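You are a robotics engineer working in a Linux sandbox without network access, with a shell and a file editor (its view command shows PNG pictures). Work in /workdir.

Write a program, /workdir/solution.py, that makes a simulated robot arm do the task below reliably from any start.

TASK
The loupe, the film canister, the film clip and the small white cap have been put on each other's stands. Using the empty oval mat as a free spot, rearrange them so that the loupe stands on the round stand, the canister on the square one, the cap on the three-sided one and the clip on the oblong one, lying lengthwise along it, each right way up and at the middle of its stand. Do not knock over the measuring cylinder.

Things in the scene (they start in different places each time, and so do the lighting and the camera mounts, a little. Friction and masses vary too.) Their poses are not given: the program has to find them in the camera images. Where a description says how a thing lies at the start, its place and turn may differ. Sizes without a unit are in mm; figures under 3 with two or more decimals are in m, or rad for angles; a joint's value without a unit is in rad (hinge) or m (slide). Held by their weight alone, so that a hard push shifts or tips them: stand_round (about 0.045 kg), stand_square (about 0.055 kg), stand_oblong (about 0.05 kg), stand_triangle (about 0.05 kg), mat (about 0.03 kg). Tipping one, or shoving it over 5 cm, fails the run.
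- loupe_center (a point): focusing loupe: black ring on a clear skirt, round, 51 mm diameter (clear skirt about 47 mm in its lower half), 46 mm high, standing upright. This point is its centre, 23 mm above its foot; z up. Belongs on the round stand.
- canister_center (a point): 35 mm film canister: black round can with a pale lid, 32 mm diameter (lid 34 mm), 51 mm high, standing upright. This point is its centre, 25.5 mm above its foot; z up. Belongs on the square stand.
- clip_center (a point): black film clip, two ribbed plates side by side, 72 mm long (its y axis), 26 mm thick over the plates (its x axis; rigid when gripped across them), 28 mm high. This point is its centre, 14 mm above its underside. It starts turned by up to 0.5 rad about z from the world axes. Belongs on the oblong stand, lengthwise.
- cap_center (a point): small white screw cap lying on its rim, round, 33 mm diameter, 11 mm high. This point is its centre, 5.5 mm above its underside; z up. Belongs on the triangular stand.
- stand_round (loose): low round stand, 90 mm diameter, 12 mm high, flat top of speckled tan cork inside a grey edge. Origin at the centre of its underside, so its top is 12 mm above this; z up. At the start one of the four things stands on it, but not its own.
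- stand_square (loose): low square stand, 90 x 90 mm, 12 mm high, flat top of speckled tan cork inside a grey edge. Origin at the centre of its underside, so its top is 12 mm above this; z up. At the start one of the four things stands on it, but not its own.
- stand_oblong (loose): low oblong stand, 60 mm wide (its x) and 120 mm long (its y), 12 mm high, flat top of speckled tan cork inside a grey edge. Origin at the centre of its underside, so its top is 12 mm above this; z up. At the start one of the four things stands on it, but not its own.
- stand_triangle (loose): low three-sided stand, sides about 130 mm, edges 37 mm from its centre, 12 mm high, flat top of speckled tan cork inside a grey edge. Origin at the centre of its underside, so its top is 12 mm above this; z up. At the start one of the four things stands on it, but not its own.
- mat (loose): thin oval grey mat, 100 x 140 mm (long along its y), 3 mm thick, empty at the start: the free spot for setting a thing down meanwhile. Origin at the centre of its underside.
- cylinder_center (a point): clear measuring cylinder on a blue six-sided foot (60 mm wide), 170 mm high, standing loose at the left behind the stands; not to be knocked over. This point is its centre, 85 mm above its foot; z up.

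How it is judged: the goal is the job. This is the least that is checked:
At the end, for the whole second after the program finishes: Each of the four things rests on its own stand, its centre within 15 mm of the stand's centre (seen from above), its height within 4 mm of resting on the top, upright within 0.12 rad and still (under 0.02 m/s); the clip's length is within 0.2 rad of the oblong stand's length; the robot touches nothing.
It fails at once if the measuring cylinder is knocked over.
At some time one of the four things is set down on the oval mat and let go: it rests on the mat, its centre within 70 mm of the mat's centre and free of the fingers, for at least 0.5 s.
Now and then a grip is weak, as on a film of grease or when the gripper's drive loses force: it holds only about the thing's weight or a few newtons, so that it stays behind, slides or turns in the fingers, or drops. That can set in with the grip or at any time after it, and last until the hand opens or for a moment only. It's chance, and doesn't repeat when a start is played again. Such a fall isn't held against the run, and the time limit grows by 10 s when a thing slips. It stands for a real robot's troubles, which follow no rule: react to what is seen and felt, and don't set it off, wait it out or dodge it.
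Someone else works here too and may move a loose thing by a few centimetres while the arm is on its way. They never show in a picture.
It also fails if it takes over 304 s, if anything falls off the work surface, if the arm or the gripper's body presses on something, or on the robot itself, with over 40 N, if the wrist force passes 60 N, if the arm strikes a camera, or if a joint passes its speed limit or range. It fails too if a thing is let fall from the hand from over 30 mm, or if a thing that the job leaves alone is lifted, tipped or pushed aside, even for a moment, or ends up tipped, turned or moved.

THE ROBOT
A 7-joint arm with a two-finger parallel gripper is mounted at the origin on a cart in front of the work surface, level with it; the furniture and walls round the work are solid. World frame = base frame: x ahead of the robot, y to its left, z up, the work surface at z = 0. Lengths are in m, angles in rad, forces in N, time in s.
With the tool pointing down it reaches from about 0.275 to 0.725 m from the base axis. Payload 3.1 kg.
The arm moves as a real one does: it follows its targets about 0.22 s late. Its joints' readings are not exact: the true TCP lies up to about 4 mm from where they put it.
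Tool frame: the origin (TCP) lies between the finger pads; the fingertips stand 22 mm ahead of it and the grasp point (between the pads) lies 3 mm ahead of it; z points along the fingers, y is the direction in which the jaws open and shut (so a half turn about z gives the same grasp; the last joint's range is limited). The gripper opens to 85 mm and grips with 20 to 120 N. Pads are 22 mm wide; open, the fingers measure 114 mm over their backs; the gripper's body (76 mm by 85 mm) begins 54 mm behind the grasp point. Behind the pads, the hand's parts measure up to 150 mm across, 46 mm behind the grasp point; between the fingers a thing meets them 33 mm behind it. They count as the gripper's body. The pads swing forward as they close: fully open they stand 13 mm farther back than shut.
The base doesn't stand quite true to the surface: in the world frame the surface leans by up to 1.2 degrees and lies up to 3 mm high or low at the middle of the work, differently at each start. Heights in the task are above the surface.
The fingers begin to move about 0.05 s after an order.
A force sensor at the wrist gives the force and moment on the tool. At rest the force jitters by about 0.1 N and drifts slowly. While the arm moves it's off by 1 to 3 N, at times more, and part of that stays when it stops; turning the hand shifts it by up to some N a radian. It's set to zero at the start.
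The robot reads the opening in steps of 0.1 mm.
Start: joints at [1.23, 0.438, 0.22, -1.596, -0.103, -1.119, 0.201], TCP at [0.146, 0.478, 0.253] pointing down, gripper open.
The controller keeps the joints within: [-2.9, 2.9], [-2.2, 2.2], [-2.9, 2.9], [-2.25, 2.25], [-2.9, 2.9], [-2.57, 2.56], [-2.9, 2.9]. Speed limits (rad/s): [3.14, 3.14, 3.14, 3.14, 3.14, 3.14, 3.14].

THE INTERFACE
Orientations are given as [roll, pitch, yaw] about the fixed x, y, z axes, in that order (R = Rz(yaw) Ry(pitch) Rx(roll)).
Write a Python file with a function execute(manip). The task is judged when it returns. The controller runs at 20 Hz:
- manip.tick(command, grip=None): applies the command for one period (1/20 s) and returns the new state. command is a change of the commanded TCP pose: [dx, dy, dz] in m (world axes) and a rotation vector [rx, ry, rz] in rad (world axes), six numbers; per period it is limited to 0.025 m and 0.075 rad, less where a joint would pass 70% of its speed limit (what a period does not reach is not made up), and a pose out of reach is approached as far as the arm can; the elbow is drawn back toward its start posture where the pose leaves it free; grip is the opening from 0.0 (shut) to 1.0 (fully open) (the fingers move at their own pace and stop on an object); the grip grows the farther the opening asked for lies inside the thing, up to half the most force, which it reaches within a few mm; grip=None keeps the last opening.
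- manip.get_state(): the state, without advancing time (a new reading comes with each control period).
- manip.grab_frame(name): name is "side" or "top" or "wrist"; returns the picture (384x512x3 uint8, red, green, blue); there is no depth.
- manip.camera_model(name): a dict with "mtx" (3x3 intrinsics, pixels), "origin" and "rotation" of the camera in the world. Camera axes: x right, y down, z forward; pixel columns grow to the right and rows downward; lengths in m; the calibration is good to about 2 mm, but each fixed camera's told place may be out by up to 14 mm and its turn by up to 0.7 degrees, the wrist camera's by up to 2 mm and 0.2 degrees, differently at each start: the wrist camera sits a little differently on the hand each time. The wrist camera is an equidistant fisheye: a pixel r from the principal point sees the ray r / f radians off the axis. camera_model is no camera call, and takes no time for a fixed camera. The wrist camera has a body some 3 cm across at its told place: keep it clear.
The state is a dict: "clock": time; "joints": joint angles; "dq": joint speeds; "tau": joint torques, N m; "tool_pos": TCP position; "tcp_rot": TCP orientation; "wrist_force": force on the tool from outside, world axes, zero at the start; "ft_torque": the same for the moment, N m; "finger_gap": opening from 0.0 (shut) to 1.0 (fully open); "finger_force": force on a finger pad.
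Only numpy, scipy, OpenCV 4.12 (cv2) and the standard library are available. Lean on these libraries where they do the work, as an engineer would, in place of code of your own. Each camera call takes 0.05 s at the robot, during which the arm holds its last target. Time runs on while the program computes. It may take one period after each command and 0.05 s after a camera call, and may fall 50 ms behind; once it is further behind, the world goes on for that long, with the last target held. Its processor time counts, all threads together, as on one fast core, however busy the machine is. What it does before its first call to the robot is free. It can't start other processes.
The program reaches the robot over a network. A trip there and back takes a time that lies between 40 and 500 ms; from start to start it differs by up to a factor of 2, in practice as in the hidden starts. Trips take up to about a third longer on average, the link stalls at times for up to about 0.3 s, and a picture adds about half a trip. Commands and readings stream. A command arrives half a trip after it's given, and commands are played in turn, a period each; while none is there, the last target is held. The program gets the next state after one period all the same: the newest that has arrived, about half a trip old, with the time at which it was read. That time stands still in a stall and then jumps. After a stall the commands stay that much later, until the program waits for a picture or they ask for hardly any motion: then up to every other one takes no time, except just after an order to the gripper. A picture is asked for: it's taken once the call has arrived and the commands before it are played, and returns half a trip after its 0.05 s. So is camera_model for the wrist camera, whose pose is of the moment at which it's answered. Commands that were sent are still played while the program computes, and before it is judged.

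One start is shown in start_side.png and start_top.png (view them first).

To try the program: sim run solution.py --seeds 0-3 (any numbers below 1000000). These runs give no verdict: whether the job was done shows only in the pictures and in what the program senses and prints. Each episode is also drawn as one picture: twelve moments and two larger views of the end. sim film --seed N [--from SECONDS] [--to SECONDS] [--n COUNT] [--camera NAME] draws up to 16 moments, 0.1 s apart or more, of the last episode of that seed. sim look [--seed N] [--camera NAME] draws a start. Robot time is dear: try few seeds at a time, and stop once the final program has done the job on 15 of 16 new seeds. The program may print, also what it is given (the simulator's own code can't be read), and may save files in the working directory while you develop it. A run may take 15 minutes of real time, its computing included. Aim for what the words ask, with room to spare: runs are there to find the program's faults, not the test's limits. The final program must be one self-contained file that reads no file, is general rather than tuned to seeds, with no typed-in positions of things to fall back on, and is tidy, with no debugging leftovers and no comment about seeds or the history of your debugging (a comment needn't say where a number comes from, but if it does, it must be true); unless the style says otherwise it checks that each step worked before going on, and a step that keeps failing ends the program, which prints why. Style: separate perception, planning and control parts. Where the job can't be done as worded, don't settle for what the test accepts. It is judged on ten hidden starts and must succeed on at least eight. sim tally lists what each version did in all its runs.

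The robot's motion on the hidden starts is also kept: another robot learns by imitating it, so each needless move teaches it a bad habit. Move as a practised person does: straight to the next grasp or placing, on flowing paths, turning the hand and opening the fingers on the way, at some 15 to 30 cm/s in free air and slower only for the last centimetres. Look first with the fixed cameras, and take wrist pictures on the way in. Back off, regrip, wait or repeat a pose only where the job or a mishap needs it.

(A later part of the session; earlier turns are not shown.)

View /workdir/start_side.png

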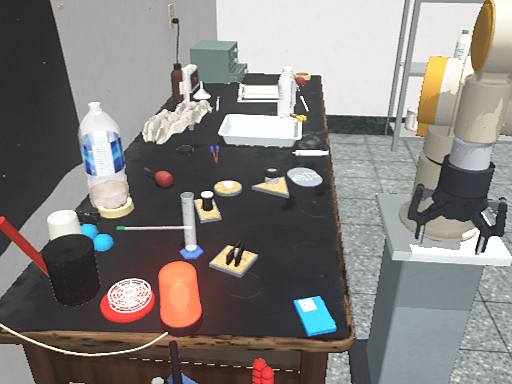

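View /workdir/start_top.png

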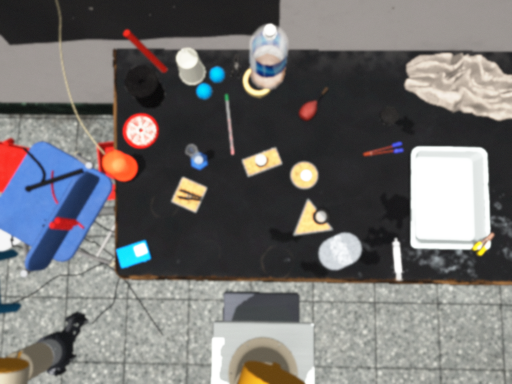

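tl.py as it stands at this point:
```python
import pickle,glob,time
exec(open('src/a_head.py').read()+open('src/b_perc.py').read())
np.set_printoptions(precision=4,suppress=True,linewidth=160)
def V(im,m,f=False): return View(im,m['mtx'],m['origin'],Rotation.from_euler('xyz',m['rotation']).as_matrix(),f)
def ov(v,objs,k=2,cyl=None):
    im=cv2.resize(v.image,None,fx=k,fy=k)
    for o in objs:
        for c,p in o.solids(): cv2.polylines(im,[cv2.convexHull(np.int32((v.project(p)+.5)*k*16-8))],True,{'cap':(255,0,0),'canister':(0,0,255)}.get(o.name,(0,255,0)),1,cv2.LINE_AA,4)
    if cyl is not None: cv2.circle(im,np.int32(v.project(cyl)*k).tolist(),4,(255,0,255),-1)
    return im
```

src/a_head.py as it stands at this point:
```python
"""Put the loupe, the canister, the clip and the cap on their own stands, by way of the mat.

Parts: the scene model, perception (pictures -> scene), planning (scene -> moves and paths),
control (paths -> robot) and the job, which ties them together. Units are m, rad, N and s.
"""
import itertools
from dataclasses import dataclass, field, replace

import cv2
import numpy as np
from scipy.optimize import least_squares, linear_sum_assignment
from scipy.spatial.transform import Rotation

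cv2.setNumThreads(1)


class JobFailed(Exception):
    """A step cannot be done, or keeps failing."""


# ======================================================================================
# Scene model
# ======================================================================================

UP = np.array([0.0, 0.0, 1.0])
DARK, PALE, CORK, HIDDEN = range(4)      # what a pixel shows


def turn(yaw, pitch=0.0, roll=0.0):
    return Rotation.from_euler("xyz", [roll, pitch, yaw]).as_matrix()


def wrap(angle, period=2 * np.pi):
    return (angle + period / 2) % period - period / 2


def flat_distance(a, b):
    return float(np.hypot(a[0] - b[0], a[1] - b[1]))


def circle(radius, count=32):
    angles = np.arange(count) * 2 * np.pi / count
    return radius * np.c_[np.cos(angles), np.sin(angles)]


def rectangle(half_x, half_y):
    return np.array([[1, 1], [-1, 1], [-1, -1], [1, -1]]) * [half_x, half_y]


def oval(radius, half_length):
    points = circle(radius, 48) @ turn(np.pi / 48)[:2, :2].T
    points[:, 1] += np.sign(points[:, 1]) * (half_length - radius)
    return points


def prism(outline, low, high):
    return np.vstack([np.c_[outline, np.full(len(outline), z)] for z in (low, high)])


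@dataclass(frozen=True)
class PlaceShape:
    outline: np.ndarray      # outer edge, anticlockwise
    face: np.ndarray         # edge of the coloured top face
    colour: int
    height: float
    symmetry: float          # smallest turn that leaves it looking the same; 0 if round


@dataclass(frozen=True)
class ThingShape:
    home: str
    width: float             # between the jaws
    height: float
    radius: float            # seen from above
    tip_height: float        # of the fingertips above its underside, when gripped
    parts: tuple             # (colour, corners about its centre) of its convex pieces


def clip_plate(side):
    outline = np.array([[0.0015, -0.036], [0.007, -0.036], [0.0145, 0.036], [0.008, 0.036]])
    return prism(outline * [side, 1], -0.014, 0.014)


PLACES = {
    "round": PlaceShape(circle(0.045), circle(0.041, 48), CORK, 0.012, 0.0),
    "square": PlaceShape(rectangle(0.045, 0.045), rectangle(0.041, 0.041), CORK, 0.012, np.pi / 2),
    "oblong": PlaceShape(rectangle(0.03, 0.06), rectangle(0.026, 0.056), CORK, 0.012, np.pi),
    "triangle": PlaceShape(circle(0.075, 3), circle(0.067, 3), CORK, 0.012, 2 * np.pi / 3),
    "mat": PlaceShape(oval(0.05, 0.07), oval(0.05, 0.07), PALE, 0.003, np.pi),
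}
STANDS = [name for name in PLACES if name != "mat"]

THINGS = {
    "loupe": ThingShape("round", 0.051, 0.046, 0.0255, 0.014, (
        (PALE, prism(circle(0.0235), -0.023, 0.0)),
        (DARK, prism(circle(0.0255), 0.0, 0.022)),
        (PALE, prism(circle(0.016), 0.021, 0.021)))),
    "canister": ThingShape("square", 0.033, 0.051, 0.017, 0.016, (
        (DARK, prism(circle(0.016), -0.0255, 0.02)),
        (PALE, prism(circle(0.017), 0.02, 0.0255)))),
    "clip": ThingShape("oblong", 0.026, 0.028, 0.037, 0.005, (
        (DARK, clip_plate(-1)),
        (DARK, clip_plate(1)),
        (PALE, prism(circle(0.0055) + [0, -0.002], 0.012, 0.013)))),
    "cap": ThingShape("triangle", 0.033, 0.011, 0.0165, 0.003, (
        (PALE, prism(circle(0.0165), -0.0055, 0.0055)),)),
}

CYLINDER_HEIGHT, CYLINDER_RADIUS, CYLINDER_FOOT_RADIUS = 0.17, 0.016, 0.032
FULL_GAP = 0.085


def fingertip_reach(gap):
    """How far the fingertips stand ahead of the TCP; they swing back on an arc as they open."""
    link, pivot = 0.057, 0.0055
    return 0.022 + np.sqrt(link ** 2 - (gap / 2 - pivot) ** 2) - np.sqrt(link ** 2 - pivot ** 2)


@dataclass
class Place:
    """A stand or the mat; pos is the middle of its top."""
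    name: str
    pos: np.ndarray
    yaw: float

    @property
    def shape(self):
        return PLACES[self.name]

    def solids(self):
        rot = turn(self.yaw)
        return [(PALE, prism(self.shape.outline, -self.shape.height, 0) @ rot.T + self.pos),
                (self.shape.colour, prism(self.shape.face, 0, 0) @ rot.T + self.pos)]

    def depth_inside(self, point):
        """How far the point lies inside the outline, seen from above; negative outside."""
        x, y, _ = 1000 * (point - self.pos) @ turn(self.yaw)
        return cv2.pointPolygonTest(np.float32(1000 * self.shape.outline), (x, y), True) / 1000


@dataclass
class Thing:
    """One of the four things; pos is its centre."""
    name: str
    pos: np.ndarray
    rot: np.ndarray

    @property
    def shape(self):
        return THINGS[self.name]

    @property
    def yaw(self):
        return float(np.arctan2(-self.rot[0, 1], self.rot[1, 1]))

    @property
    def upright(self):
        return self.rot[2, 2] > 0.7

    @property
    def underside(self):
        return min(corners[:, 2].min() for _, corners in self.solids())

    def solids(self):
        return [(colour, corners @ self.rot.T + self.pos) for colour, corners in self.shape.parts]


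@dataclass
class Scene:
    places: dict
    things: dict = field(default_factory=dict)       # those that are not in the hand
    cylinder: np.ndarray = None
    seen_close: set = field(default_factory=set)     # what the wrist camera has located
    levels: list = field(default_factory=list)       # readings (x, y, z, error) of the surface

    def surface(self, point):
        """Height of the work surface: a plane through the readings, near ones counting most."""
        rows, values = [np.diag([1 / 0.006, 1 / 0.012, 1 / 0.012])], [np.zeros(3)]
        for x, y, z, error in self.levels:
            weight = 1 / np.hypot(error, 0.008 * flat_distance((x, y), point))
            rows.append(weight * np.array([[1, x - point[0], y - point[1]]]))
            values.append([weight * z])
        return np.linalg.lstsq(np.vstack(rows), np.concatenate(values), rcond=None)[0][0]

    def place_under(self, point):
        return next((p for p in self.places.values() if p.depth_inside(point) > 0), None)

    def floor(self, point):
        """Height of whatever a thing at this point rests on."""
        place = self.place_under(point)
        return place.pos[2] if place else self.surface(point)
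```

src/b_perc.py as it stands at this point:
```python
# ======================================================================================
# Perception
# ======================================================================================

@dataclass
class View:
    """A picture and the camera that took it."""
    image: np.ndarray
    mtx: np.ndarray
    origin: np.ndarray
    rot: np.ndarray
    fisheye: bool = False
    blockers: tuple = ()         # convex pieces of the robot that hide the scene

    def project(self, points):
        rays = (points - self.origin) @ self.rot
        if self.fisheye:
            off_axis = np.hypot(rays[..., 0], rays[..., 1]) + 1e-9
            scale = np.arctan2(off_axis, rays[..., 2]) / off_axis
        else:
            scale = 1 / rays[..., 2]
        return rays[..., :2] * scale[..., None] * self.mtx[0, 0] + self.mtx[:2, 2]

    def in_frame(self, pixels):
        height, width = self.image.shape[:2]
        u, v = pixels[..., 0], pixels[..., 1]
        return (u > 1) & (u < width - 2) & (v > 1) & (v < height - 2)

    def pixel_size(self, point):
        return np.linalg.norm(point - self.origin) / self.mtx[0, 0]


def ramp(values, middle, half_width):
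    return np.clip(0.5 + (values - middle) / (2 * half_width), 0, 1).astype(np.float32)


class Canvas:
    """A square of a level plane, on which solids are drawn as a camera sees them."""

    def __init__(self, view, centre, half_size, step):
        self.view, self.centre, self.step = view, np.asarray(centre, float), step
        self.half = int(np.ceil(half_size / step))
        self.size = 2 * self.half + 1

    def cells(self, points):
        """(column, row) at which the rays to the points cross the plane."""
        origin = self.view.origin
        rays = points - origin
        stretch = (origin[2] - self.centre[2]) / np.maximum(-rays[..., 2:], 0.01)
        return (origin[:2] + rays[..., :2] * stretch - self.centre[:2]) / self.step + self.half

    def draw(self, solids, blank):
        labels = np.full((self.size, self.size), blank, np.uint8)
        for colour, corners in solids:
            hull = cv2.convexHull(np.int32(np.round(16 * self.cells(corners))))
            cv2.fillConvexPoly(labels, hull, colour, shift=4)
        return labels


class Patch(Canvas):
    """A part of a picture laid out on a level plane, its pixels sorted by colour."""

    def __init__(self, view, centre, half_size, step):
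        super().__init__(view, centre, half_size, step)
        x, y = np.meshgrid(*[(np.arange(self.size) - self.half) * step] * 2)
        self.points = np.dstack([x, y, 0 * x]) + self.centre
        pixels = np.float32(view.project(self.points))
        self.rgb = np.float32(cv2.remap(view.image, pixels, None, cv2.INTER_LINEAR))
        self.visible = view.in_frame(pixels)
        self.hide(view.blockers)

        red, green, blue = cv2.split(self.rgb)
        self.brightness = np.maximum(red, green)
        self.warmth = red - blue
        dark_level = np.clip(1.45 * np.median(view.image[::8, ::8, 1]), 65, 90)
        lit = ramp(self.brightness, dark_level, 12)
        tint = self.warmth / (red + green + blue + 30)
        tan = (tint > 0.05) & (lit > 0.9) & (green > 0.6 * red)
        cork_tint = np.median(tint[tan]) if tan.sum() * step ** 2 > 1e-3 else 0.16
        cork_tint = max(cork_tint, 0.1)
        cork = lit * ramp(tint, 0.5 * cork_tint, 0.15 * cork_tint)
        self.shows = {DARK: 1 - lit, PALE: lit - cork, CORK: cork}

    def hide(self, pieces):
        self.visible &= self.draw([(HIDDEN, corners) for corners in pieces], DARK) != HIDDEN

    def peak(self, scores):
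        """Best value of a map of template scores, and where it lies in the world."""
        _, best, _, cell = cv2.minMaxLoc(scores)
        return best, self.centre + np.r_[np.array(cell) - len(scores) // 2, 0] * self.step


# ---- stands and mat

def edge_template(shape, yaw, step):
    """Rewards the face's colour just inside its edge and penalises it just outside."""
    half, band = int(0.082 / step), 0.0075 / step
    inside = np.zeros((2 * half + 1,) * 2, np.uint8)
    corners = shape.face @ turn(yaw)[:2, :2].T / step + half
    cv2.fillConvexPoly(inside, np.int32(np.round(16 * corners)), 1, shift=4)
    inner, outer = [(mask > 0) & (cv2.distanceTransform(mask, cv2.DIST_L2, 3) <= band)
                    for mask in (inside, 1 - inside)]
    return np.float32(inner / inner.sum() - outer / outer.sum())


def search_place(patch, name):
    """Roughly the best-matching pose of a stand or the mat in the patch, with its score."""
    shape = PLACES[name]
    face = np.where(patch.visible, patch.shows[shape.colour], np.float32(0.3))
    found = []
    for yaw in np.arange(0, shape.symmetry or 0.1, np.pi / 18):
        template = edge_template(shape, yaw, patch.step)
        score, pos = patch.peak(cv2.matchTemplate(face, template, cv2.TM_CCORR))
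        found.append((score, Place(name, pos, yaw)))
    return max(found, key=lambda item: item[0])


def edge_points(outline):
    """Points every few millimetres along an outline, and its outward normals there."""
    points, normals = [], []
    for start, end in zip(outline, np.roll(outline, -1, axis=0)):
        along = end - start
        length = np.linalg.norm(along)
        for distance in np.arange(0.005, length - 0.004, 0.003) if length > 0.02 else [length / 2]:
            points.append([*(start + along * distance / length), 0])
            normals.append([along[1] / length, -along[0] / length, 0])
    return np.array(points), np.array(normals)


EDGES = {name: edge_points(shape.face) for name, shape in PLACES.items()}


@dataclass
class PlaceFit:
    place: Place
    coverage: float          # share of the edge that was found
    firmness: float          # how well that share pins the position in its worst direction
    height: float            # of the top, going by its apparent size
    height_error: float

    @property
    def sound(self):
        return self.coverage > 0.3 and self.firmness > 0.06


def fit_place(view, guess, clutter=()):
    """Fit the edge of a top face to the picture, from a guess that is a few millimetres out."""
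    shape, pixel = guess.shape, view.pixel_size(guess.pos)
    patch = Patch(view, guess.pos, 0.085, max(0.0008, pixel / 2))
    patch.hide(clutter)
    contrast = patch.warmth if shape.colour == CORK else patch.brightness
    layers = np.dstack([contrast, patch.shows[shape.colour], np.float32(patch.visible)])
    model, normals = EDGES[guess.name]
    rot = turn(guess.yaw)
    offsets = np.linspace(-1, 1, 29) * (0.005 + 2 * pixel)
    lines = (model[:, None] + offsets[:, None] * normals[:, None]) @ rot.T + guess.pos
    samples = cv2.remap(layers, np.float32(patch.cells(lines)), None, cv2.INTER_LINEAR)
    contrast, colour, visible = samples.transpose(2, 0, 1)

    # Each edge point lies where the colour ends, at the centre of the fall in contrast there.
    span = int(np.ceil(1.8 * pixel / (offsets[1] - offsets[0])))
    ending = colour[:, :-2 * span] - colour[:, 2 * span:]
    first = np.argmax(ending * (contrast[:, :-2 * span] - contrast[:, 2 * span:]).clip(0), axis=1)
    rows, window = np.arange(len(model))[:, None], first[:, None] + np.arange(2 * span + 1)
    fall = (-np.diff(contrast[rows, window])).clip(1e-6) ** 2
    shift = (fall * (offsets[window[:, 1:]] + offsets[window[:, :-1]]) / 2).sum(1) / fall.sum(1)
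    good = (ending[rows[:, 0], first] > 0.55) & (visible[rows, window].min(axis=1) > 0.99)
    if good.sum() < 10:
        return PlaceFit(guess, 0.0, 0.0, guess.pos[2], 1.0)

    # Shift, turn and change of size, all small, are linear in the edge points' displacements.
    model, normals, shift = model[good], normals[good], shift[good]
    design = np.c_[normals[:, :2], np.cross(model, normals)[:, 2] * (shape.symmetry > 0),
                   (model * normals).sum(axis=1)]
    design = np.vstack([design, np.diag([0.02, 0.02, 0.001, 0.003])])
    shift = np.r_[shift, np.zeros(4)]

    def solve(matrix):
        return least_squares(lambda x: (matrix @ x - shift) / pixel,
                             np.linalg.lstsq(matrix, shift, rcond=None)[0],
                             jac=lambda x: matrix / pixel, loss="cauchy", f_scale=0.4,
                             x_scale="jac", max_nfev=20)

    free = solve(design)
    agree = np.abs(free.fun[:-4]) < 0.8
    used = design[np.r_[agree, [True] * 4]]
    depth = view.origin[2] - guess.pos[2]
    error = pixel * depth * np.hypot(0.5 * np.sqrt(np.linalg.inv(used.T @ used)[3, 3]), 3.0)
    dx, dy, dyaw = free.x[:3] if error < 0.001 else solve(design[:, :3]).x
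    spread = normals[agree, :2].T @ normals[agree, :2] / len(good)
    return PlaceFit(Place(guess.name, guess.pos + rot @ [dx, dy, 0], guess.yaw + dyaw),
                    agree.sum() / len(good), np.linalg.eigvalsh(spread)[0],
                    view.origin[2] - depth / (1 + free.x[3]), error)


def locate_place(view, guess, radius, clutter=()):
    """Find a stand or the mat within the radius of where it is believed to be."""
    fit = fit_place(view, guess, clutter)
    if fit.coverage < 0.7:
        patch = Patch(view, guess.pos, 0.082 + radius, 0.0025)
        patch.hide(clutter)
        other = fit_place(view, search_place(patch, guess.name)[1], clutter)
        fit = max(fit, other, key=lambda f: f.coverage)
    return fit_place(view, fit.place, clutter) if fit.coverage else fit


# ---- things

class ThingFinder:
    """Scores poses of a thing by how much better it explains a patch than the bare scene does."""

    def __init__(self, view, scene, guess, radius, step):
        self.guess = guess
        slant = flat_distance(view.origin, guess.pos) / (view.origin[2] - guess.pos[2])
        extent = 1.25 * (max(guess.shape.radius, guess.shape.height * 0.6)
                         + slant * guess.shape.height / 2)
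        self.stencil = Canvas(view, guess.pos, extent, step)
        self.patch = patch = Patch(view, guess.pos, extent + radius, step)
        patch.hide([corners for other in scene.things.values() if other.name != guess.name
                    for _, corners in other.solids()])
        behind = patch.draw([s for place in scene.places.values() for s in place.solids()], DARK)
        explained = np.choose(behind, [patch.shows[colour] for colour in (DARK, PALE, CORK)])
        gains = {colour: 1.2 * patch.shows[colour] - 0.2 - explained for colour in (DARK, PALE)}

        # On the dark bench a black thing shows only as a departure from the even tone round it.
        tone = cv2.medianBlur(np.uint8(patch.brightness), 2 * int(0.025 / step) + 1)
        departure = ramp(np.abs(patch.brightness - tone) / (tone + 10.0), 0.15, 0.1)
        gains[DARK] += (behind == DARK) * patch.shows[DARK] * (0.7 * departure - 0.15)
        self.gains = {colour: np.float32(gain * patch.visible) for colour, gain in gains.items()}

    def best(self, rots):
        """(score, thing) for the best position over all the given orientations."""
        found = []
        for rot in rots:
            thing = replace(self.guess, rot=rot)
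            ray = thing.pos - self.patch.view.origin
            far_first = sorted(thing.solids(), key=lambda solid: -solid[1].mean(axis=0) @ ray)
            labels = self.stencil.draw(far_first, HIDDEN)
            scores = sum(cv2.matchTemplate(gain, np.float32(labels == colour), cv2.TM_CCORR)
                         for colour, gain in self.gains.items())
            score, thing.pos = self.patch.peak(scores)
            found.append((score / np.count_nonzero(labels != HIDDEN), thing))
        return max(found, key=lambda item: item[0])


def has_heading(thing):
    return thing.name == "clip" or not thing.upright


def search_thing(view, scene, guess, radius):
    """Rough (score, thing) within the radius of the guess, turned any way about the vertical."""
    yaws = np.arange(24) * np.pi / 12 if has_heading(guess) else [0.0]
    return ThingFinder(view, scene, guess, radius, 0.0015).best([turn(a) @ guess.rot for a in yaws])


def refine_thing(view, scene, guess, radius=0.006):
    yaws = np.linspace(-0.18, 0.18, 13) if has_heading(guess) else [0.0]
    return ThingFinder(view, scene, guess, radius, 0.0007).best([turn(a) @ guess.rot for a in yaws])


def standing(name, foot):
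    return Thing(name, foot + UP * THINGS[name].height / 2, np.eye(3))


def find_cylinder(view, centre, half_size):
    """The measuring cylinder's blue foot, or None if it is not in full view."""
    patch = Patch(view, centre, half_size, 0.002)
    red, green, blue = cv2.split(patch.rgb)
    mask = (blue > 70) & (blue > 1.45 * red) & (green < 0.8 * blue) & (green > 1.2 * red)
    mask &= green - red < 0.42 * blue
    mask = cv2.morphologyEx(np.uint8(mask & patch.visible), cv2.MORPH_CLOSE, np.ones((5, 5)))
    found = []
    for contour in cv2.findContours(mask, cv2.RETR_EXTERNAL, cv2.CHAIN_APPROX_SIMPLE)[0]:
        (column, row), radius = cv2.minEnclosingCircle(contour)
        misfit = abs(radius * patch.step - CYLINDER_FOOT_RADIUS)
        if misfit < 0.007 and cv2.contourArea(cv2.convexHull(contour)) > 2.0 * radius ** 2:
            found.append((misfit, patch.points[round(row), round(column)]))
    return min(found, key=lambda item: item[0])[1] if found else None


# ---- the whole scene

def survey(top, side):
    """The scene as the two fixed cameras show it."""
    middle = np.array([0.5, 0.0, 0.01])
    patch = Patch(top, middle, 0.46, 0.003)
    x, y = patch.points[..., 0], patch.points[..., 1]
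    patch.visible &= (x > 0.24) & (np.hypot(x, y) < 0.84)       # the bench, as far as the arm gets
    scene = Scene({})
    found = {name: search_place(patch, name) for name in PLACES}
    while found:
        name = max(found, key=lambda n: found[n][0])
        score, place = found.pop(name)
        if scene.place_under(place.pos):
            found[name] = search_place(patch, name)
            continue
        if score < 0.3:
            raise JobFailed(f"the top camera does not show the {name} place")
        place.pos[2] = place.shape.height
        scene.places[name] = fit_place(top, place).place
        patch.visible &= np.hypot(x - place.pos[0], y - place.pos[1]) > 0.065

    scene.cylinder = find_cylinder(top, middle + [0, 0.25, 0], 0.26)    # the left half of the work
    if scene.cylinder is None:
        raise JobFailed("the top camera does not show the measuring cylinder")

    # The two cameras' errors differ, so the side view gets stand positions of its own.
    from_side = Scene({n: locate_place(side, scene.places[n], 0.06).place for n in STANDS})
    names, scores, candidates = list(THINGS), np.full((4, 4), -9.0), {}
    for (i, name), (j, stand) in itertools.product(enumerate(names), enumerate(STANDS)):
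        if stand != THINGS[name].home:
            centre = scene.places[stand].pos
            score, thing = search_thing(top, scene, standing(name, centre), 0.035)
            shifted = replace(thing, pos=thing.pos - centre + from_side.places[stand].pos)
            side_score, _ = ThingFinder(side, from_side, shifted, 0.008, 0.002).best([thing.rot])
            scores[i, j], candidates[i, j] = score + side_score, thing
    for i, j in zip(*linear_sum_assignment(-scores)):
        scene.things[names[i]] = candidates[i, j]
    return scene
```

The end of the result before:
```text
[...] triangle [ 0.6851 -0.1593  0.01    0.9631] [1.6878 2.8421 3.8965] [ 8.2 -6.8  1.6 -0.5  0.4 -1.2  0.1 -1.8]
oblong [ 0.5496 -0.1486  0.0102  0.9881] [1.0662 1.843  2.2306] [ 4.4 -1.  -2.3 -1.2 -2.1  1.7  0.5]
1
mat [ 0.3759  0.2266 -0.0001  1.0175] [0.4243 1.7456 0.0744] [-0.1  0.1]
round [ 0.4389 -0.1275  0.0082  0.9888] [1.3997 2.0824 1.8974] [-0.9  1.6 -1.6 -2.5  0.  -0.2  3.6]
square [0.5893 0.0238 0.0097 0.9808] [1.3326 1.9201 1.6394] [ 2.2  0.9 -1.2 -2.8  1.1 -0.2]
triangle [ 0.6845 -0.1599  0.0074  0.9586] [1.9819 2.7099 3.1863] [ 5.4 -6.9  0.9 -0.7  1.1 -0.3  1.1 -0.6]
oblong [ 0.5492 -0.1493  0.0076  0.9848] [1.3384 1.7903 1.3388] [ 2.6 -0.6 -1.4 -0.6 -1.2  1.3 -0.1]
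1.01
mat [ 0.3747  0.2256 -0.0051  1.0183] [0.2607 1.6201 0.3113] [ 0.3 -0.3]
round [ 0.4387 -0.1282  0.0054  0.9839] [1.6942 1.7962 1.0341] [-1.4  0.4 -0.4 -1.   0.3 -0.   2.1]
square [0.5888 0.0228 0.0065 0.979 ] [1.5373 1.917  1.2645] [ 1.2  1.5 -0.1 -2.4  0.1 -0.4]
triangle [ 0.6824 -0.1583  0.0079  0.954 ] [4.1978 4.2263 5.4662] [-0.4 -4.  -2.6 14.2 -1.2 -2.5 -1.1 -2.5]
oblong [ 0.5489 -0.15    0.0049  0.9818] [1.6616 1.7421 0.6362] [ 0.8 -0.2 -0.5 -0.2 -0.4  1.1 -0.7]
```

```bash
cd /workdir; python3 - <<'E'
import re
p='src/a_head.py'; s=open(p).read()
s=s.replace('circle(0.041, 48)','circle(0.04, 48)').replace('rectangle(0.041, 0.041)','rectangle(0.04, 0.04)').replace('rectangle(0.026, 0.056)','rectangle(0.025, 0.055)').replace('circle(0.075, 3), circle(0.067, 3)','circle(0.074, 3), circle(0.064, 3)')
s=s.replace('''keeps failing."""

''','''keeps failing."""


class Mishap(Exception):
    """A step went wrong in a way that a new try may put right."""

''')
open(p,'w').write(s)
p='src/b_perc.py'; s=open(p).read()
a=s.index('class ThingFinder'); b=s.index('def standing')
s=s[:a]+'''@dataclass
class Match:
    thing: Thing
    score: float             # gain per pixel of its outline; 1 is perfect
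    evidence: float          # gain over its whole outline, m^2
    in_view: float           # share of its outline that nothing hides


class ThingFinder:
    """Scores poses of a thing by how much better it explains a patch than the bare scene does."""

    def __init__(self, view, scene, guess, radius, step):
        self.guess = guess
        slant = flat_distance(view.origin, guess.pos) / (view.origin[2] - guess.pos[2])
        extent = 1.25 * (max(guess.shape.radius, guess.shape.height * 0.6)
                         + slant * guess.shape.height / 2)
        self.stencil = Canvas(view, guess.pos, extent, step)
        self.patch = patch = Patch(view, guess.pos, extent + radius, step)
        patch.hide(pieces(other for other in scene.things.values() if other.name != guess.name))
        behind = patch.draw([s for place in scene.places.values() for s in place.solids()], DARK)
        explained = np.choose(behind, [patch.shows[colour] for colour in (DARK, PALE, CORK)])
        gains = {colour: 1.2 * patch.shows[colour] - 0.2 - explained for colour in (DARK, PALE)}

        if view.fisheye:
            # On the dark bench a black thing shows only as a departure from the even tone round it.
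            bench = cv2.erode(np.uint8(behind == DARK), np.ones((2 * int(0.004 / step) + 1,) * 2))
            tone = cv2.medianBlur(np.uint8(patch.brightness), 2 * int(0.025 / step) + 1)
            departure = ramp(np.abs(patch.brightness - tone) / (tone + 10.0), 0.15, 0.1)
            gains[DARK] += bench * (tone < 90) * patch.shows[DARK] * (0.6 * departure - 0.15)
        elif (behind == CORK).any():
            # From afar thin black parts blur into the cork, so any dimming of it counts.
            dimming = 1 - patch.brightness / np.percentile(patch.brightness[behind == CORK], 70)
            gains[DARK] = np.where(behind == CORK, np.clip(3 * dimming - 0.8, -1, 1),
                                   np.minimum(gains[DARK], 0))
        self.gains = {colour: np.float32(gain * patch.visible) for colour, gain in gains.items()}

    def match(self, rot):
        """The best position for one orientation."""
        thing = replace(self.guess, rot=rot)
        ray = thing.pos - self.patch.view.origin
        far_first = sorted(thing.solids(), key=lambda solid: -solid[1].mean(axis=0) @ ray)
        labels = self.stencil.draw(far_first, HIDDEN)
        scores = sum(cv2.matchTemplate(gain, np.float32(labels == colour), cv2.TM_CCORR)
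                     for colour, gain in self.gains.items())
        total, thing.pos = self.patch.peak(scores)
        column, row = cv2.minMaxLoc(scores)[3]
        size = self.stencil.size
        visible = self.patch.visible[row:row + size, column:column + size][labels != HIDDEN]
        return Match(thing, total / len(visible), total * self.patch.step ** 2, visible.mean())

    def best(self, yaws):
        """The best match over turns about the vertical, which a round thing has no need of."""
        if self.guess.upright and self.guess.name != "clip":
            yaws = [0.0]
        return max((self.match(turn(yaw) @ self.guess.rot) for yaw in yaws),
                   key=lambda match: match.evidence)


def pieces(things):
    return [corners for thing in things for _, corners in thing.solids()]


def search_thing(view, scene, guess, radius):
    """Rough match within the radius of the guess, turned any way about the vertical."""
    return ThingFinder(view, scene, guess, radius, 0.002).best(np.arange(24) * np.pi / 12)


def refine_thing(view, scene, guess):
    return ThingFinder(view, scene, guess, 0.006, 0.0007).best(np.linspace(-0.18, 0.18, 13))


def locate_thing(view, scene, guess, radius):
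    rough = search_thing(view, scene, guess, radius).thing
    return refine_thing(view, scene, on_ray(view, rough, scene.floor(rough.pos) - rough.underside))


def on_ray(view, item, rise):
    """The thing or place moved along its line of sight until it lies higher by the rise."""
    ray = item.pos - view.origin
    return replace(item, pos=item.pos + ray * rise / ray[2])


'''+s[b:]
s=s.replace('''            score, thing = search_thing(top, scene, standing(name, centre), 0.035)
            shifted = replace(thing, pos=thing.pos - centre + from_side.places[stand].pos)
            side_score, _ = ThingFinder(side, from_side, shifted, 0.008, 0.002).best([thing.rot])
            scores[i, j], candidates[i, j] = score + side_score, thing
''','''            above = search_thing(top, scene, standing(name, centre), 0.035)
            candidates[i, j] = thing = above.thing
            shifted = replace(thing, pos=thing.pos - centre + from_side.places[stand].pos)
            aslant = ThingFinder(side, from_side, shifted, 0.008, 0.002).match(thing.rot)
            scores[i, j] = above.evidence + 0.5 * aslant.evidence
''')
s+='''def hand_blockers(tcp, rot, gap):
    """The pads, knuckles and palm as convex pieces, for masking them out of wrist pictures."""
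    tip, inner = fingertip_reach(gap), gap / 2 - 0.001
    blocks = [prism(rectangle(0.034, 0.045), -0.09, -0.058)]
    for side in (-1, 1):
        blocks.append(prism(rectangle(0.013, 0.009) + [0, side * (inner + 0.009)], tip - 0.04, tip))
        blocks.append(prism(rectangle(0.02, 0.02) + [0, side * (inner + 0.016)], -0.07, tip - 0.04))
    return tuple(block @ rot.T + tcp for block in blocks)


class Tracker:
    """Keeps the scene up to date from wrist pictures."""

    GOOD_SCORE = 0.2

    def __init__(self, scene):
        self.scene = scene

    def observe(self, view, focus, held=None):
        """Update what the view shows. Returns whether the place named as the focus was found."""
        scene = self.scene
        if held:
            view = replace(view, blockers=(*view.blockers, *pieces([held])))
        found = set()
        for name in sorted(scene.places, key=lambda n: n != focus):
            place = scene.places[name]
            if name == focus or view.in_frame(view.project(place.pos)):
                fit = locate_place(view, place, 0.065)
                if fit.sound and (name == focus or fit.coverage > 0.6):
                    self.accept_place(view, fit, name == focus)
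                    found.add(name)
        if view.in_frame(view.project(scene.cylinder)):
            foot = find_cylinder(view, scene.cylinder, 0.1)
            scene.cylinder = scene.cylinder if foot is None else foot
        for thing in list(scene.things.values()):
            place = scene.place_under(thing.pos)
            if place and place.name in found - {focus}:
                self.find_thing(view, thing.name, 0.04, 2 * self.GOOD_SCORE)
        return focus in found

    def accept_place(self, view, fit, close):
        scene, place = self.scene, fit.place
        if close:
            x, y, z = on_ray(view, place, fit.height - place.pos[2]).pos
            scene.levels.append((x, y, z - place.shape.height, fit.height_error))
        place = on_ray(view, place, scene.surface(place.pos) + place.shape.height - place.pos[2])
        old = scene.places[place.name]
        shift = (place.pos - old.pos) * [1, 1, 0]
        if scene.registered:
            moved = [t for t in scene.things.values() if old.depth_inside(t.pos) > 0]
        else:       # the first close look shows the top camera's error, which is common to all
            moved = [*scene.things.values(), *scene.places.values()]
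            scene.cylinder, scene.registered = scene.cylinder + shift, True
        for item in moved:
            item.pos = item.pos + shift
        scene.places[place.name] = place
        scene.settle()

    def find_thing(self, view, name, radius, least_score=GOOD_SCORE):
        match = locate_thing(view, self.scene, self.scene.things[name], radius)
        found = match.score > least_score and match.in_view > 0.8
        if found:
            self.scene.things[name] = match.thing
        return found


'''
open(p,'w').write(s)
p='src/a_head.py'; s=open(p).read()
s=s.replace("    seen_close: set = field(default_factory=set)     # what the wrist camera has located\n","    registered: bool = False                         # has the wrist camera corrected it yet?\n")
s=s.rstrip()+'''

    def settle(self):
        """Let the places rest on the surface and the things on what is under them."""
        for place in self.places.values():
            place.pos = np.r_[place.pos[:2], self.surface(place.pos) + place.shape.height]
        for thing in self.things.values():
            thing.pos = thing.pos + UP * (self.floor(thing.pos) - thing.underside)


'''
open(p,'w').write(s)
E
cat > src/c_plan.py <<'E'
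# ======================================================================================
# Planning. A hand pose is (x, y, z, yaw, tilt): the TCP, the turn about the vertical and
# the lean about the jaws' axis, which is 0 for a hand that points straight down.
# ======================================================================================

PERIOD = 0.05
CRUISE_SPEED, APPROACH_SPEED, TOUCH_SPEED = 0.27, 0.15, 0.035
TURN_RATE, ACCELERATION = 1.15, 0.8
YAW_RANGE = 2.45             # either side of the arm's heading, within the last joint's range
JAW_ROOM = 0.03              # how much wider than a thing the jaws open
LOOK_HEIGHT = 0.085          # of the TCP above a stand, for the picture before a grasp
CARRY_HEIGHT = 0.03          # of a held thing above a stand, for the picture before placing


def hand_rotation(pose):
    pose = np.asarray(pose)
    return Rotation.from_euler("xyz", np.stack(
        [np.full(pose.shape[:-1], np.pi), pose[..., 4], pose[..., 3]], axis=-1))


def raised(pose, height):
    return pose + [0, 0, height, 0, 0]


def open_gap(name):
    return min(FULL_GAP, THINGS[name].width + JAW_ROOM)


@dataclass
class Grip:
    """A thing's pose in the hand's frame."""
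    name: str
    pos: np.ndarray
    rot: np.ndarray

    @classmethod
    def between(cls, pose, thing):
        rot = hand_rotation(pose).as_matrix()
        return cls(thing.name, rot.T @ (thing.pos - pose[:3]), rot.T @ thing.rot)

    def thing_at(self, pose):
        rot = hand_rotation(pose).as_matrix()
        return Thing(self.name, pose[:3] + rot @ self.pos, rot @ self.rot)


# ---- clearance

def hand_discs(gap, grip):
    """The hand as level discs: centre in the tool frame, radius, depth below the centre."""
    tip = fingertip_reach(gap)
    discs = [(0, 0, -0.09, 0.048, 0.04), (0, 0, -0.19, 0.055, 0.04),                 # body, wrist
             (0.08, 0.024, -0.121, 0.025, 0.02), (0.05, 0.012, -0.13, 0.03, 0.02)]   # camera, mount
    for side in (-1, 1):
        discs += [(0, side * (gap / 2 + 0.006), tip - 0.01, 0.013, 0.01),            # pad
                  (0, side * (gap / 2 + 0.014), tip - 0.05, 0.02, 0.012),            # finger
                  (0, side * 0.052, -0.06, 0.024, 0.017)]                            # knuckle
    if grip:
        discs.append((*grip.pos, THINGS[grip.name].radius, THINGS[grip.name].height / 2))
    return np.array(discs)


def obstacles(scene, things):
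    """Upright cylinders to keep clear of: x, y, radius, top, margin."""
    x, y, _ = scene.cylinder
    doubt = 0.0 if scene.registered else 0.025
    rows = [(x, y, CYLINDER_RADIUS + doubt, CYLINDER_HEIGHT, 0.04),
            (x, y, CYLINDER_FOOT_RADIUS, 0.015, 0.015)]
    for thing in things:
        radius = thing.shape.radius if thing.upright else 0.035
        rows.append((*thing.pos[:2], radius, 2 * thing.pos[2] - thing.underside, 0.016))
    return np.array(rows)


def crowding(poses, discs, blocks):
    """For each pose, how far the hand reaches into the obstacles' margins."""
    centres = poses[:, None, :3] + discs[:, :3] @ hand_rotation(poses).inv().as_matrix()
    apart = np.linalg.norm(centres[:, :, None, :2] - blocks[:, :2], axis=-1)
    beside = apart - discs[:, 3:4] - blocks[:, 2]
    above = centres[:, :, 2:] - discs[:, 4:] - blocks[:, 3]
    return (blocks[:, 4] - np.maximum(beside, above)).max(axis=(1, 2)).clip(0)


# ---- the order of the moves

def is_home(thing, scene):
    stand = scene.places[thing.shape.home]
    askew = thing.name == "clip" and abs(wrap(thing.yaw - stand.yaw, np.pi)) > 0.14
    return thing.upright and not askew and flat_distance(thing.pos, stand.pos) < 0.01


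def plan_moves(scene, hand):
    """The (thing, place) moves that finish the job with the least travel."""

    def search(spots, here):
        if not spots:
            return 0.0, []
        options = []
        for may_park in (False, True):
            for name, (_, pos) in spots.items():
                others = {n: spot for n, spot in spots.items() if n != name}
                goal = "mat" if may_park else THINGS[name].home
                in_the_way = spots[name][0] in [THINGS[n].home for n in others]
                if goal in [place for place, _ in others.values()] or may_park and not in_the_way:
                    continue
                there = scene.places[goal].pos
                cost, rest = search({**others, name: (goal, there)} if may_park else others, there)
                cost += flat_distance(here, pos) + flat_distance(pos, there)
                if may_park and name == "cap":
                    cost += 5.0         # white on the pale mat, it would be hard to find again
                options.append((cost, [(name, goal)] + rest))
            if options:
                break
        return min(options, default=(np.inf, []))

    spots = {}
    for thing in scene.things.values():
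        if not is_home(thing, scene):
            place = max(scene.places.values(), key=lambda p: p.depth_inside(thing.pos))
            touching = place.depth_inside(thing.pos) > -thing.shape.radius
            spots[thing.name] = (place.name if touching else None, thing.pos)
    cost, moves = search(spots, hand)
    if np.isinf(cost):
        raise JobFailed("there is no free place to move anything to")
    return moves


# ---- grasps and the turn of the hand

def grasp_pose(thing, yaw):
    shape = thing.shape
    height = thing.underside + shape.tip_height + fingertip_reach(shape.width)
    return np.array([*thing.pos[:2], height, yaw, 0.0])


def release_pose(grip, place, yaw):
    """The hand pose that stands the held thing on the middle of the place."""
    pose = np.array([0.0, 0.0, 0.0, yaw, 0.0])
    thing = grip.thing_at(pose)
    pose[:3] = place.pos - [*thing.pos[:2], thing.underside]
    return pose


def yaw_options(scene, thing, others, heading, present_yaw):
    """The hand's possible yaws at a thing, and what each costs. A heading fixes the jaws' line."""
    if heading is None:
        yaws = present_yaw + np.arange(-36, 37) * np.pi / 18
    else:
        yaws = wrap(heading) + np.pi / 2 + np.arange(-2, 3) * np.pi
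    twist = np.abs(yaws - np.arctan2(thing.pos[1], thing.pos[0]))
    yaws, twist = yaws[twist < YAW_RANGE], twist[twist < YAW_RANGE]
    poses = np.tile(grasp_pose(thing, 0.0), (len(yaws), 1))
    poses[:, 3] = yaws
    tight = crowding(poses, hand_discs(open_gap(thing.name), None), obstacles(scene, others))
    return yaws, 100 * tight + 1e4 * tight ** 2 + 0.02 * twist


def plan_yaw(scene, moves, present_yaw, holding):
    """The yaw for the next grasp or placing, such that all those to come need least turning."""
    things, stops = dict(scene.things), []
    for index, (name, goal) in enumerate(moves):
        if index > 0 or not holding:
            thing = things.pop(name)
            heading = thing.yaw if name == "clip" and thing is scene.things.get(name) else None
            stops.append(yaw_options(scene, thing, things.values(), heading, present_yaw))
        place = scene.places[goal]
        thing = standing(name, place.pos)
        heading = place.yaw if name == "clip" and goal != "mat" else None
        stops.append(yaw_options(scene, thing, things.values(), heading, present_yaw))
        things[name] = thing

    def effort(angle):
        return np.abs(angle) + 0.3 * angle ** 2

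    yaws, costs = stops.pop()
    for earlier_yaws, earlier_costs in reversed(stops):
        costs = earlier_costs + (effort(earlier_yaws[:, None] - yaws) + costs).min(axis=1)
        yaws = earlier_yaws
    return yaws[np.argmin(costs + effort(yaws - present_yaw))]


# ---- paths

def smoothstep(u):
    u = np.clip(u, 0, 1)
    return u * u * (3 - 2 * u)


def arc(start, goal, height, swerve):
    """Up, across and down, with rounded corners; the swerve bows the way across to one side."""
    span = max(flat_distance(start, goal), 1e-6)
    lift = np.array([0.0, max(height, start[2])])
    drop = np.array([1.0, max(height, goal[2])])
    corner = (drop - lift) * min(0.5, 0.06 / span)
    straight_up = np.array([0.0, start[2] + 0.4 * (lift[1] - start[2])])
    u = np.linspace(0, 1, 14)[1:, None]

    def bend(a, b, c):
        return (1 - u) ** 2 * a + 2 * u * (1 - u) * b + u ** 2 * c

    along, z = np.vstack([np.linspace([0.0, start[2]], straight_up, 4),
                          bend(straight_up, lift, lift + corner),
                          np.linspace(lift + corner, drop - corner, 24)[1:],
                          bend(drop - corner, drop, np.array([1.0, goal[2]]))]).T
    path = start + along[:, None] * (goal - start)
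    sideways = np.array([start[1] - goal[1], goal[0] - start[0]]) / span
    path[:, :2] += (4 * swerve * along * (1 - along))[:, None] * sideways
    path[:, 2] = z
    return path


def plan_transit(scene, start, goal, gap, grip=None):
    """The shortest arc that keeps the hand and what it holds clear of everything."""
    discs, blocks = hand_discs(gap, grip), obstacles(scene, scene.things.values())
    at_start, at_goal = crowding(np.array([start, goal]), discs, blocks)
    shapes = itertools.product([0.006, 0.02, 0.035, 0.05, 0.08, 0.13, 0.18],
                               [0, 0.03, -0.03, 0.06, -0.06, 0.1, -0.1, 0.15, -0.15, 0.2, -0.2])
    best_cost, best = np.inf, None
    for climb, swerve in sorted(shapes, key=lambda s: s[0] + 0.7 * abs(s[1])):
        detour = climb + 0.7 * abs(swerve)
        if detour > best_cost:
            break
        path = arc(start, goal, goal[2] + climb, swerve)
        from_start, to_goal = [np.linalg.norm(path[:, :2] - p[:2], axis=1) for p in (start, goal)]
        unavoidable = np.maximum(at_start - 0.5 * from_start, at_goal - 0.5 * to_goal).clip(0)
        reach = np.hypot(path[:, 0], path[:, 1])
        overreach = max(reach.max() - max(0.72, reach[0], reach[-1]),
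                        min(0.3, reach[0], reach[-1]) - reach.min(), 0)
        cost = detour + 15 * (max((crowding(path, discs, blocks) - unavoidable).max(), 0) + overreach)
        if cost < best_cost:
            best_cost, best = cost, path
    return timed(best, np.full(len(best), CRUISE_SPEED))


def plan_descent(start, goal, straight):
    """Line up over the goal while sinking, go straight down the last stretch and arrive gently."""
    u = np.linspace(0, 1, 60)
    depth = max(start[2] - goal[2], 1e-6)
    path = start + smoothstep(u / max(1 - straight / depth, 0.15))[:, None] * (goal - start)
    path[:, 2] = start[2] + u * (goal[2] - start[2])
    return timed(path, np.interp(path[:, 2] - goal[2], [0.003, 0.025], [TOUCH_SPEED, APPROACH_SPEED]))


def plan_line(start, goal, speed):
    return timed(np.linspace(start, goal, 30), np.full(30, speed))


def timed(path, speed_limits):
    """One pose per control period along the path, from rest to rest, with bounded acceleration."""
    steps = np.diff(path, axis=0) * [1, 1, 1, CRUISE_SPEED / TURN_RATE, CRUISE_SPEED / TURN_RATE]
    lengths = np.linalg.norm(steps, axis=1)
    keep = np.r_[True, lengths > 1e-7]
    path, speed = path[keep], speed_limits[keep]
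    steps, lengths = steps[keep[1:]], lengths[keep[1:]]
    if len(path) < 3:
        return path[-1:]
    bends = np.linalg.norm(np.diff(steps / lengths[:, None], axis=0), axis=1) + 1e-9
    radii = np.maximum((lengths[1:] + lengths[:-1]) / 2 / bends, 0.006)
    speed[1:-1] = np.minimum(speed[1:-1], np.sqrt(1.5 * ACCELERATION * radii))
    speed[[0, -1]] = 0.0
    distance = np.r_[0, np.cumsum(lengths)]
    speed = np.sqrt((speed ** 2 + 2 * ACCELERATION * np.abs(distance[:, None] - distance)).min(axis=1))
    times = np.r_[0, np.cumsum(2 * lengths / (speed[1:] + speed[:-1]))]
    ticks = np.linspace(0, times[-1], int(np.ceil(times[-1] / PERIOD)) + 1)
    progress = CubicHermiteSpline(times, distance, speed)(ticks)
    poses = np.array([np.interp(progress, distance, column) for column in path.T]).T
    return uniform_filter1d(np.vstack([poses, poses[-1]]), 3, axis=0, mode="nearest")


E
sed -i 's/^from scipy.optimize/from scipy.interpolate import CubicHermiteSpline\nfrom scipy.ndimage import uniform_filter1d\nfrom scipy.optimize/' src/a_head.py
cat > src/d_ctrl.py <<'E'
# ======================================================================================
# Control
# ======================================================================================

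ARM_LAG_TICKS = 5            # the arm follows its targets this late


class Arm:
    """Streams hand poses and jaw openings to the robot, and reads its sensors."""

    def __init__(self, manip):
        self.manip = manip
        self.fixed_cameras = {name: manip.camera_model(name) for name in ("top", "side")}
        camera = manip.camera_model("wrist")
        self.state = manip.get_state()
        to_tool = Rotation.from_euler("xyz", self.state["tcp_rot"]).inv()
        self.wrist_mtx = camera["mtx"]
        self.wrist_pos = to_tool.apply(camera["origin"] - self.state["tool_pos"])
        self.wrist_rot = (to_tool * Rotation.from_euler("xyz", camera["rotation"])).as_matrix()
        self.pose = np.r_[self.state["tool_pos"], self.state["tcp_rot"][2], 0.0]    # as commanded
        self.rotation = to_tool.inv()
        self.asked_gap = FULL_GAP

    @property
    def gap(self):
        return self.state["finger_gap"] * FULL_GAP

    @property
    def force(self):
        return self.state["wrist_force"]

    def step(self, pose):
        rotation = hand_rotation(pose)
        change = np.r_[pose[:3] - self.pose[:3], (rotation * self.rotation.inv()).as_rotvec()]
        self.state = self.manip.tick(change, self.asked_gap / FULL_GAP)
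        self.pose, self.rotation = np.array(pose), rotation

    def follow(self, poses, until=lambda: False):
        """Play the poses. Returns True if the condition cut that short."""
        for pose in poses:
            self.step(pose)
            if until():
                return True
        return False

    def hold(self, ticks, until=lambda: False):
        return self.follow([self.pose] * ticks, until)

    def fixed_view(self, name):
        camera = self.fixed_cameras[name]
        return View(self.manip.grab_frame(name), camera["mtx"], camera["origin"],
                    Rotation.from_euler("xyz", camera["rotation"]).as_matrix())

    def wrist_view(self):
        """A wrist picture, taken as soon as the arm has caught up with its target."""
        self.hold(ARM_LAG_TICKS)
        image = self.manip.grab_frame("wrist")
        self.state = self.manip.get_state()
        tcp = self.state["tool_pos"]
        rot = Rotation.from_euler("xyz", self.state["tcp_rot"]).as_matrix()
        return View(image, self.wrist_mtx, tcp + rot @ self.wrist_pos, rot @ self.wrist_rot,
                    fisheye=True, blockers=hand_blockers(tcp, rot, self.gap))


E
cat > src/z_rec.py <<'E'

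import pickle, time as _t
np.set_printoptions(precision=4,suppress=True,linewidth=200)
class Rec:
    def __init__(s,m): s.m=m; s.log=[]; s.views=[]
    def tick(s,c,g=None):
        st=s.m.tick(c,g); s.log.append((np.array(c),g,st)); return st
    def __getattr__(s,n): return getattr(s.m,n)
def _wrap(fn):
    def f(self,*a):
        v=fn(self,*a); self.manip.views.append((dict(v.__dict__),len(self.manip.log),self.pose.copy(),self.manip.get_state())); return v
    return f
Arm.fixed_view=_wrap(Arm.fixed_view); Arm.wrist_view=_wrap(Arm.wrist_view)
_ex=execute
SNAP=[]
def execute(m):
    r=Rec(m); tag='d/run_%d.pkl'%int(m.camera_model('top')['origin'][0]*1e7); print(tag)
    try: _ex(r)
    finally: pickle.dump(dict(log=r.log,views=r.views,snap=SNAP),open(tag,'wb'))
E
cat > src/touch.py <<'E'
def execute(manip):
    arm=Arm(manip); sc=survey(arm.fixed_view('top'),arm.fixed_view('side')); tr=Tracker(sc)
    print({n:sc.place_under(t.pos).name for n,t in sc.things.items()})
    for n in sorted(PLACES,key=lambda n:-sc.places[n].pos[1]):
        p=sc.places[n]; th=standing('cap',p.pos)
        ys,cs=yaw_options(sc,th,[],None,arm.pose[3]); yaw=ys[np.argmin(cs+abs(ys-arm.pose[3]))]
        arm.asked_gap=.065
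        arm.follow(plan_transit(sc,arm.pose,np.r_[p.pos+UP*.09,yaw,0],.085))
        v=arm.wrist_view(); ok=tr.observe(v,n); p=sc.places[n]; lv=sc.levels[-1]; h=lv[2]+p.shape.height
        print(n,ok,'settle',(arm.state['tool_pos']-arm.pose[:3])*1000)
        for t in list(sc.things.values()):
            if p.depth_inside(t.pos)>0: m=locate_thing(v,sc,t,.04); print('  ',t.name,m.score,m.thing.pos-t.pos); sc.things[t.name]=m.thing
        best=None
        for dx in np.arange(-.05,.05,.004):
          for dy in np.arange(-.05,.05,.004):
            q=p.pos+[dx,dy,0]
            if p.depth_inside(q)>.011:
                d=min(-cv2.pointPolygonTest(cv2.convexHull(np.float32(np.vstack(pieces([t]))[:,:2]*1000)),tuple(q[:2]*1000),True) for t in sc.things.values())
                k=min(d,30)-100*np.hypot(dx,dy)
                if best is None or k>best[0]: best=(k,d,q)
        if best[1]<19: print('skip'); continue
        q=best[2]; arm.asked_gap=0; arm.follow(plan_line(arm.pose,np.r_[q[:2],arm.pose[2:]],.1)); arm.hold(14)
        arm.follow(plan_line(arm.pose,np.r_[q[:2],h+.022+.006,yaw,0],.08)); arm.hold(14); f0=arm.force[2]; rows=[]
        def u():
            rows.append((arm.state['tool_pos'][2]-.022-h,arm.force[2]-f0)); return rows[-1][1]>1.5
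        arm.follow(plan_line(arm.pose,raised(arm.pose,-.014),.003),u); k=len(rows); cz=arm.pose[2]-.022-h
        arm.follow(plan_line(arm.pose,raised(arm.pose,.075),.1),lambda:u() and False)
        print('  TOUCH minus vision %.1f mm, cmd %.1f, peak %.1f N, level %.1f'%(rows[k-1][0]*1000,cz*1000,max(r[1] for r in rows),lv[2]*1000))
E
cat src/[a-d]_*.py src/touch.py src/z_rec.py > touch.py; OMP_NUM_THREADS=1 python3 - <<'E'
exec(open('tl.py').read()+open('src/c_plan.py').read())
for f in glob.glob('d/start*')+glob.glob('d/ex*'):
    o=pickle.load(open(f,'rb')); sc=survey(V(*o['top']),V(*o['side'])); print({n:sc.place_under(t.pos).name for n,t in sc.things.items()})
    p=np.array([.145,.477,.25,1.27,0]); t=time.time(); mv=plan_moves(sc,p); y=plan_yaw(sc,mv,1.27,False); g=raised(grasp_pose(sc.things[mv[0][0]],y),.05); P=plan_transit(sc,p,g,.085); print(mv,y,time.time()-t,(np.linalg.norm(np.diff(P[:,:3],axis=0),axis=1)*20).round(2),P[-1]-g)
print(plan_descent(g,g+[.01,0,-.05,0,0],.03))
E
sim run touch.py --seeds 3-5
```

```text
{'loupe': 'triangle', 'canister': 'oblong', 'clip': 'square', 'cap': 'round'}
[('canister', 'mat'), ('clip', 'oblong'), ('canister', 'square'), ('loupe', 'mat'), ('cap', 'triangle'), ('loupe', 'round')] 1.7935987755982987 0.0037882328033447266 [0.02 0.05 0.09 0.13 0.16 0.2  0.23 0.25 0.25 0.25 0.25 0.25 0.25 0.25 0.25 0.25 0.25 0.25 0.25 0.25 0.25 0.25 0.25 0.25 0.25 0.25 0.25 0.25 0.25 0.25 0.25
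 0.25 0.23 0.2  0.16 0.13 0.09 0.05 0.02 0.01] [-0. -0. -0. -0.  0.]
{'loupe': 'triangle', 'canister': 'oblong', 'clip': 'round', 'cap': 'square'}
[('loupe', 'mat'), ('cap', 'triangle'), ('canister', 'square'), ('clip', 'oblong'), ('loupe', 'round')] 1.27 0.0032339096069335938 [0.03 0.06 0.1  0.13 0.17 0.21 0.24 0.26 0.26 0.26 0.26 0.26 0.26 0.26 0.26 0.26 0.26 0.26 0.26 0.26 0.26 0.26 0.26 0.26 0.26 0.26 0.26 0.26 0.26 0.24 0.21
 0.17 0.13 0.1  0.06 0.03 0.01] [ 0.  0. -0.  0.  0.]
seed 3: stopped at 2.00 s: the program stopped with an error, or used up its computing time (2.0 s)
  peaks (forces smoothed over 0.04 s; joint_speed as a share of its limit): {'wrist_N': 0.3, 'joint_speed': 0.0}
  printed:
    Traceback (most recent call last):
      File "/workdir/touch.py", line 1002, in execute
        try: _ex(r)
             ~~~^^^
      File "/workdir/touch.py", line 959, in execute
        print({n:sc.place_under(t.pos).name for n,t in sc.things.items()})
                 ^^^^^^^^^^^^^^^^^^^^^^^^^^
    AttributeError: 'NoneType' object has no attribute 'name'
    d/run_3881023.pkl
seed 4: ran (55.41 s, 0.87 s of it while the program computed)
  peaks (forces smoothed over 0.04 s; joint_speed as a share of its limit): {'wrist_N': 37.44, 'joint_speed': 0.36}
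  printed:
    d/run_4284358.pkl
    {'loupe': 'oblong', 'canister': 'triangle', 'clip': 'round', 'cap': 'square'}
    triangle True settle [1.1512 2.9988 2.278 ]
       canister 0.7147629616477272 [0.002  0.0027 0.    ]
      TOUCH minus vision 0.6 mm, cmd -3.8, peak 35.1 N, level 1.3
    square True settle [0.9986 3.1303 2.5804]
       cap 0.8423684200814833 [-0.0013  0.0013  0.    ]
      TOUCH minus vision -0.3 mm, cmd -4.4, peak 15.9 N, level -1.4
    round True settle [3.1857 1.6346 3.6353]
       clip 0.2695434450752938 [-0.0063 -0.0042  0.    ]
      TOUCH minus vision 0.5 mm, cmd -3.7, peak 37.4 N, level 2.9
    oblong True settle [1.3426 3.5266 2.2748]
       loupe 0.5133069545254328 [-0.0013 -0.002   0.    ]
      TOUCH minus vision 0.0 mm, cmd -4.1, peak 30.2 N, level 2.3
    mat True settle [1.0669 3.1834 2.7865]
      TOUCH minus vision -2.4 mm, cmd -6.5, peak 18.0 N, level 2.6
seed 5: ran (49.57 s, 0.83 s of it while the program computed)
  peaks (forces smoothed over 0.04 s; joint_speed as a share of its limit): {'wrist_N': 48.58, 'joint_speed': 0.37}
  printed:
    d/run_3897440.pkl
    {'loupe': 'triangle', 'canister': 'oblong', 'clip': 'square', 'cap': 'round'}
    oblong True settle [ 1.8229 -1.4227  0.5569]
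       canister 0.7211689632668865 [-0.002  -0.0006  0.    ]
      TOUCH minus vision 8.7 mm, cmd 5.9, peak 2.7 N, level -1.4
    triangle True settle [ 0.6715 -0.4447  0.6227]
       loupe 0.40294545604816256 [0.004  0.0027 0.    ]
      TOUCH minus vision 0.4 mm, cmd -3.4, peak 23.2 N, level -1.2
    square True settle [1.8597 0.1283 1.1289]
       clip 0.17315528771994973 [-0.0086 -0.038   0.    ]
      TOUCH minus vision 3.7 mm, cmd 0.6, peak 47.4 N, level -5.1
    round True settle [0.5781 0.2714 0.4557]
       cap 0.9903775234338442 [ 0.002  -0.0012  0.    ]
      TOUCH minus vision 1.5 mm, cmd -1.1, peak 22.6 N, level -4.9
    mat True settle [1.2306 0.8415 0.4594]
      TOUCH minus vision 2.1 mm, cmd -0.4, peak 20.7 N, level -8.9
seed 4 drawn, picture: /workdir/pics/film_6_4.png
seed 5 drawn, picture: /workdir/pics/film_6_5.png
3 run
Traceback (most recent call last):
  File "<stdin>", line 3, in <module>
  File "<string>", line 534, in survey
JobFailed: the top camera does not show the round place
```

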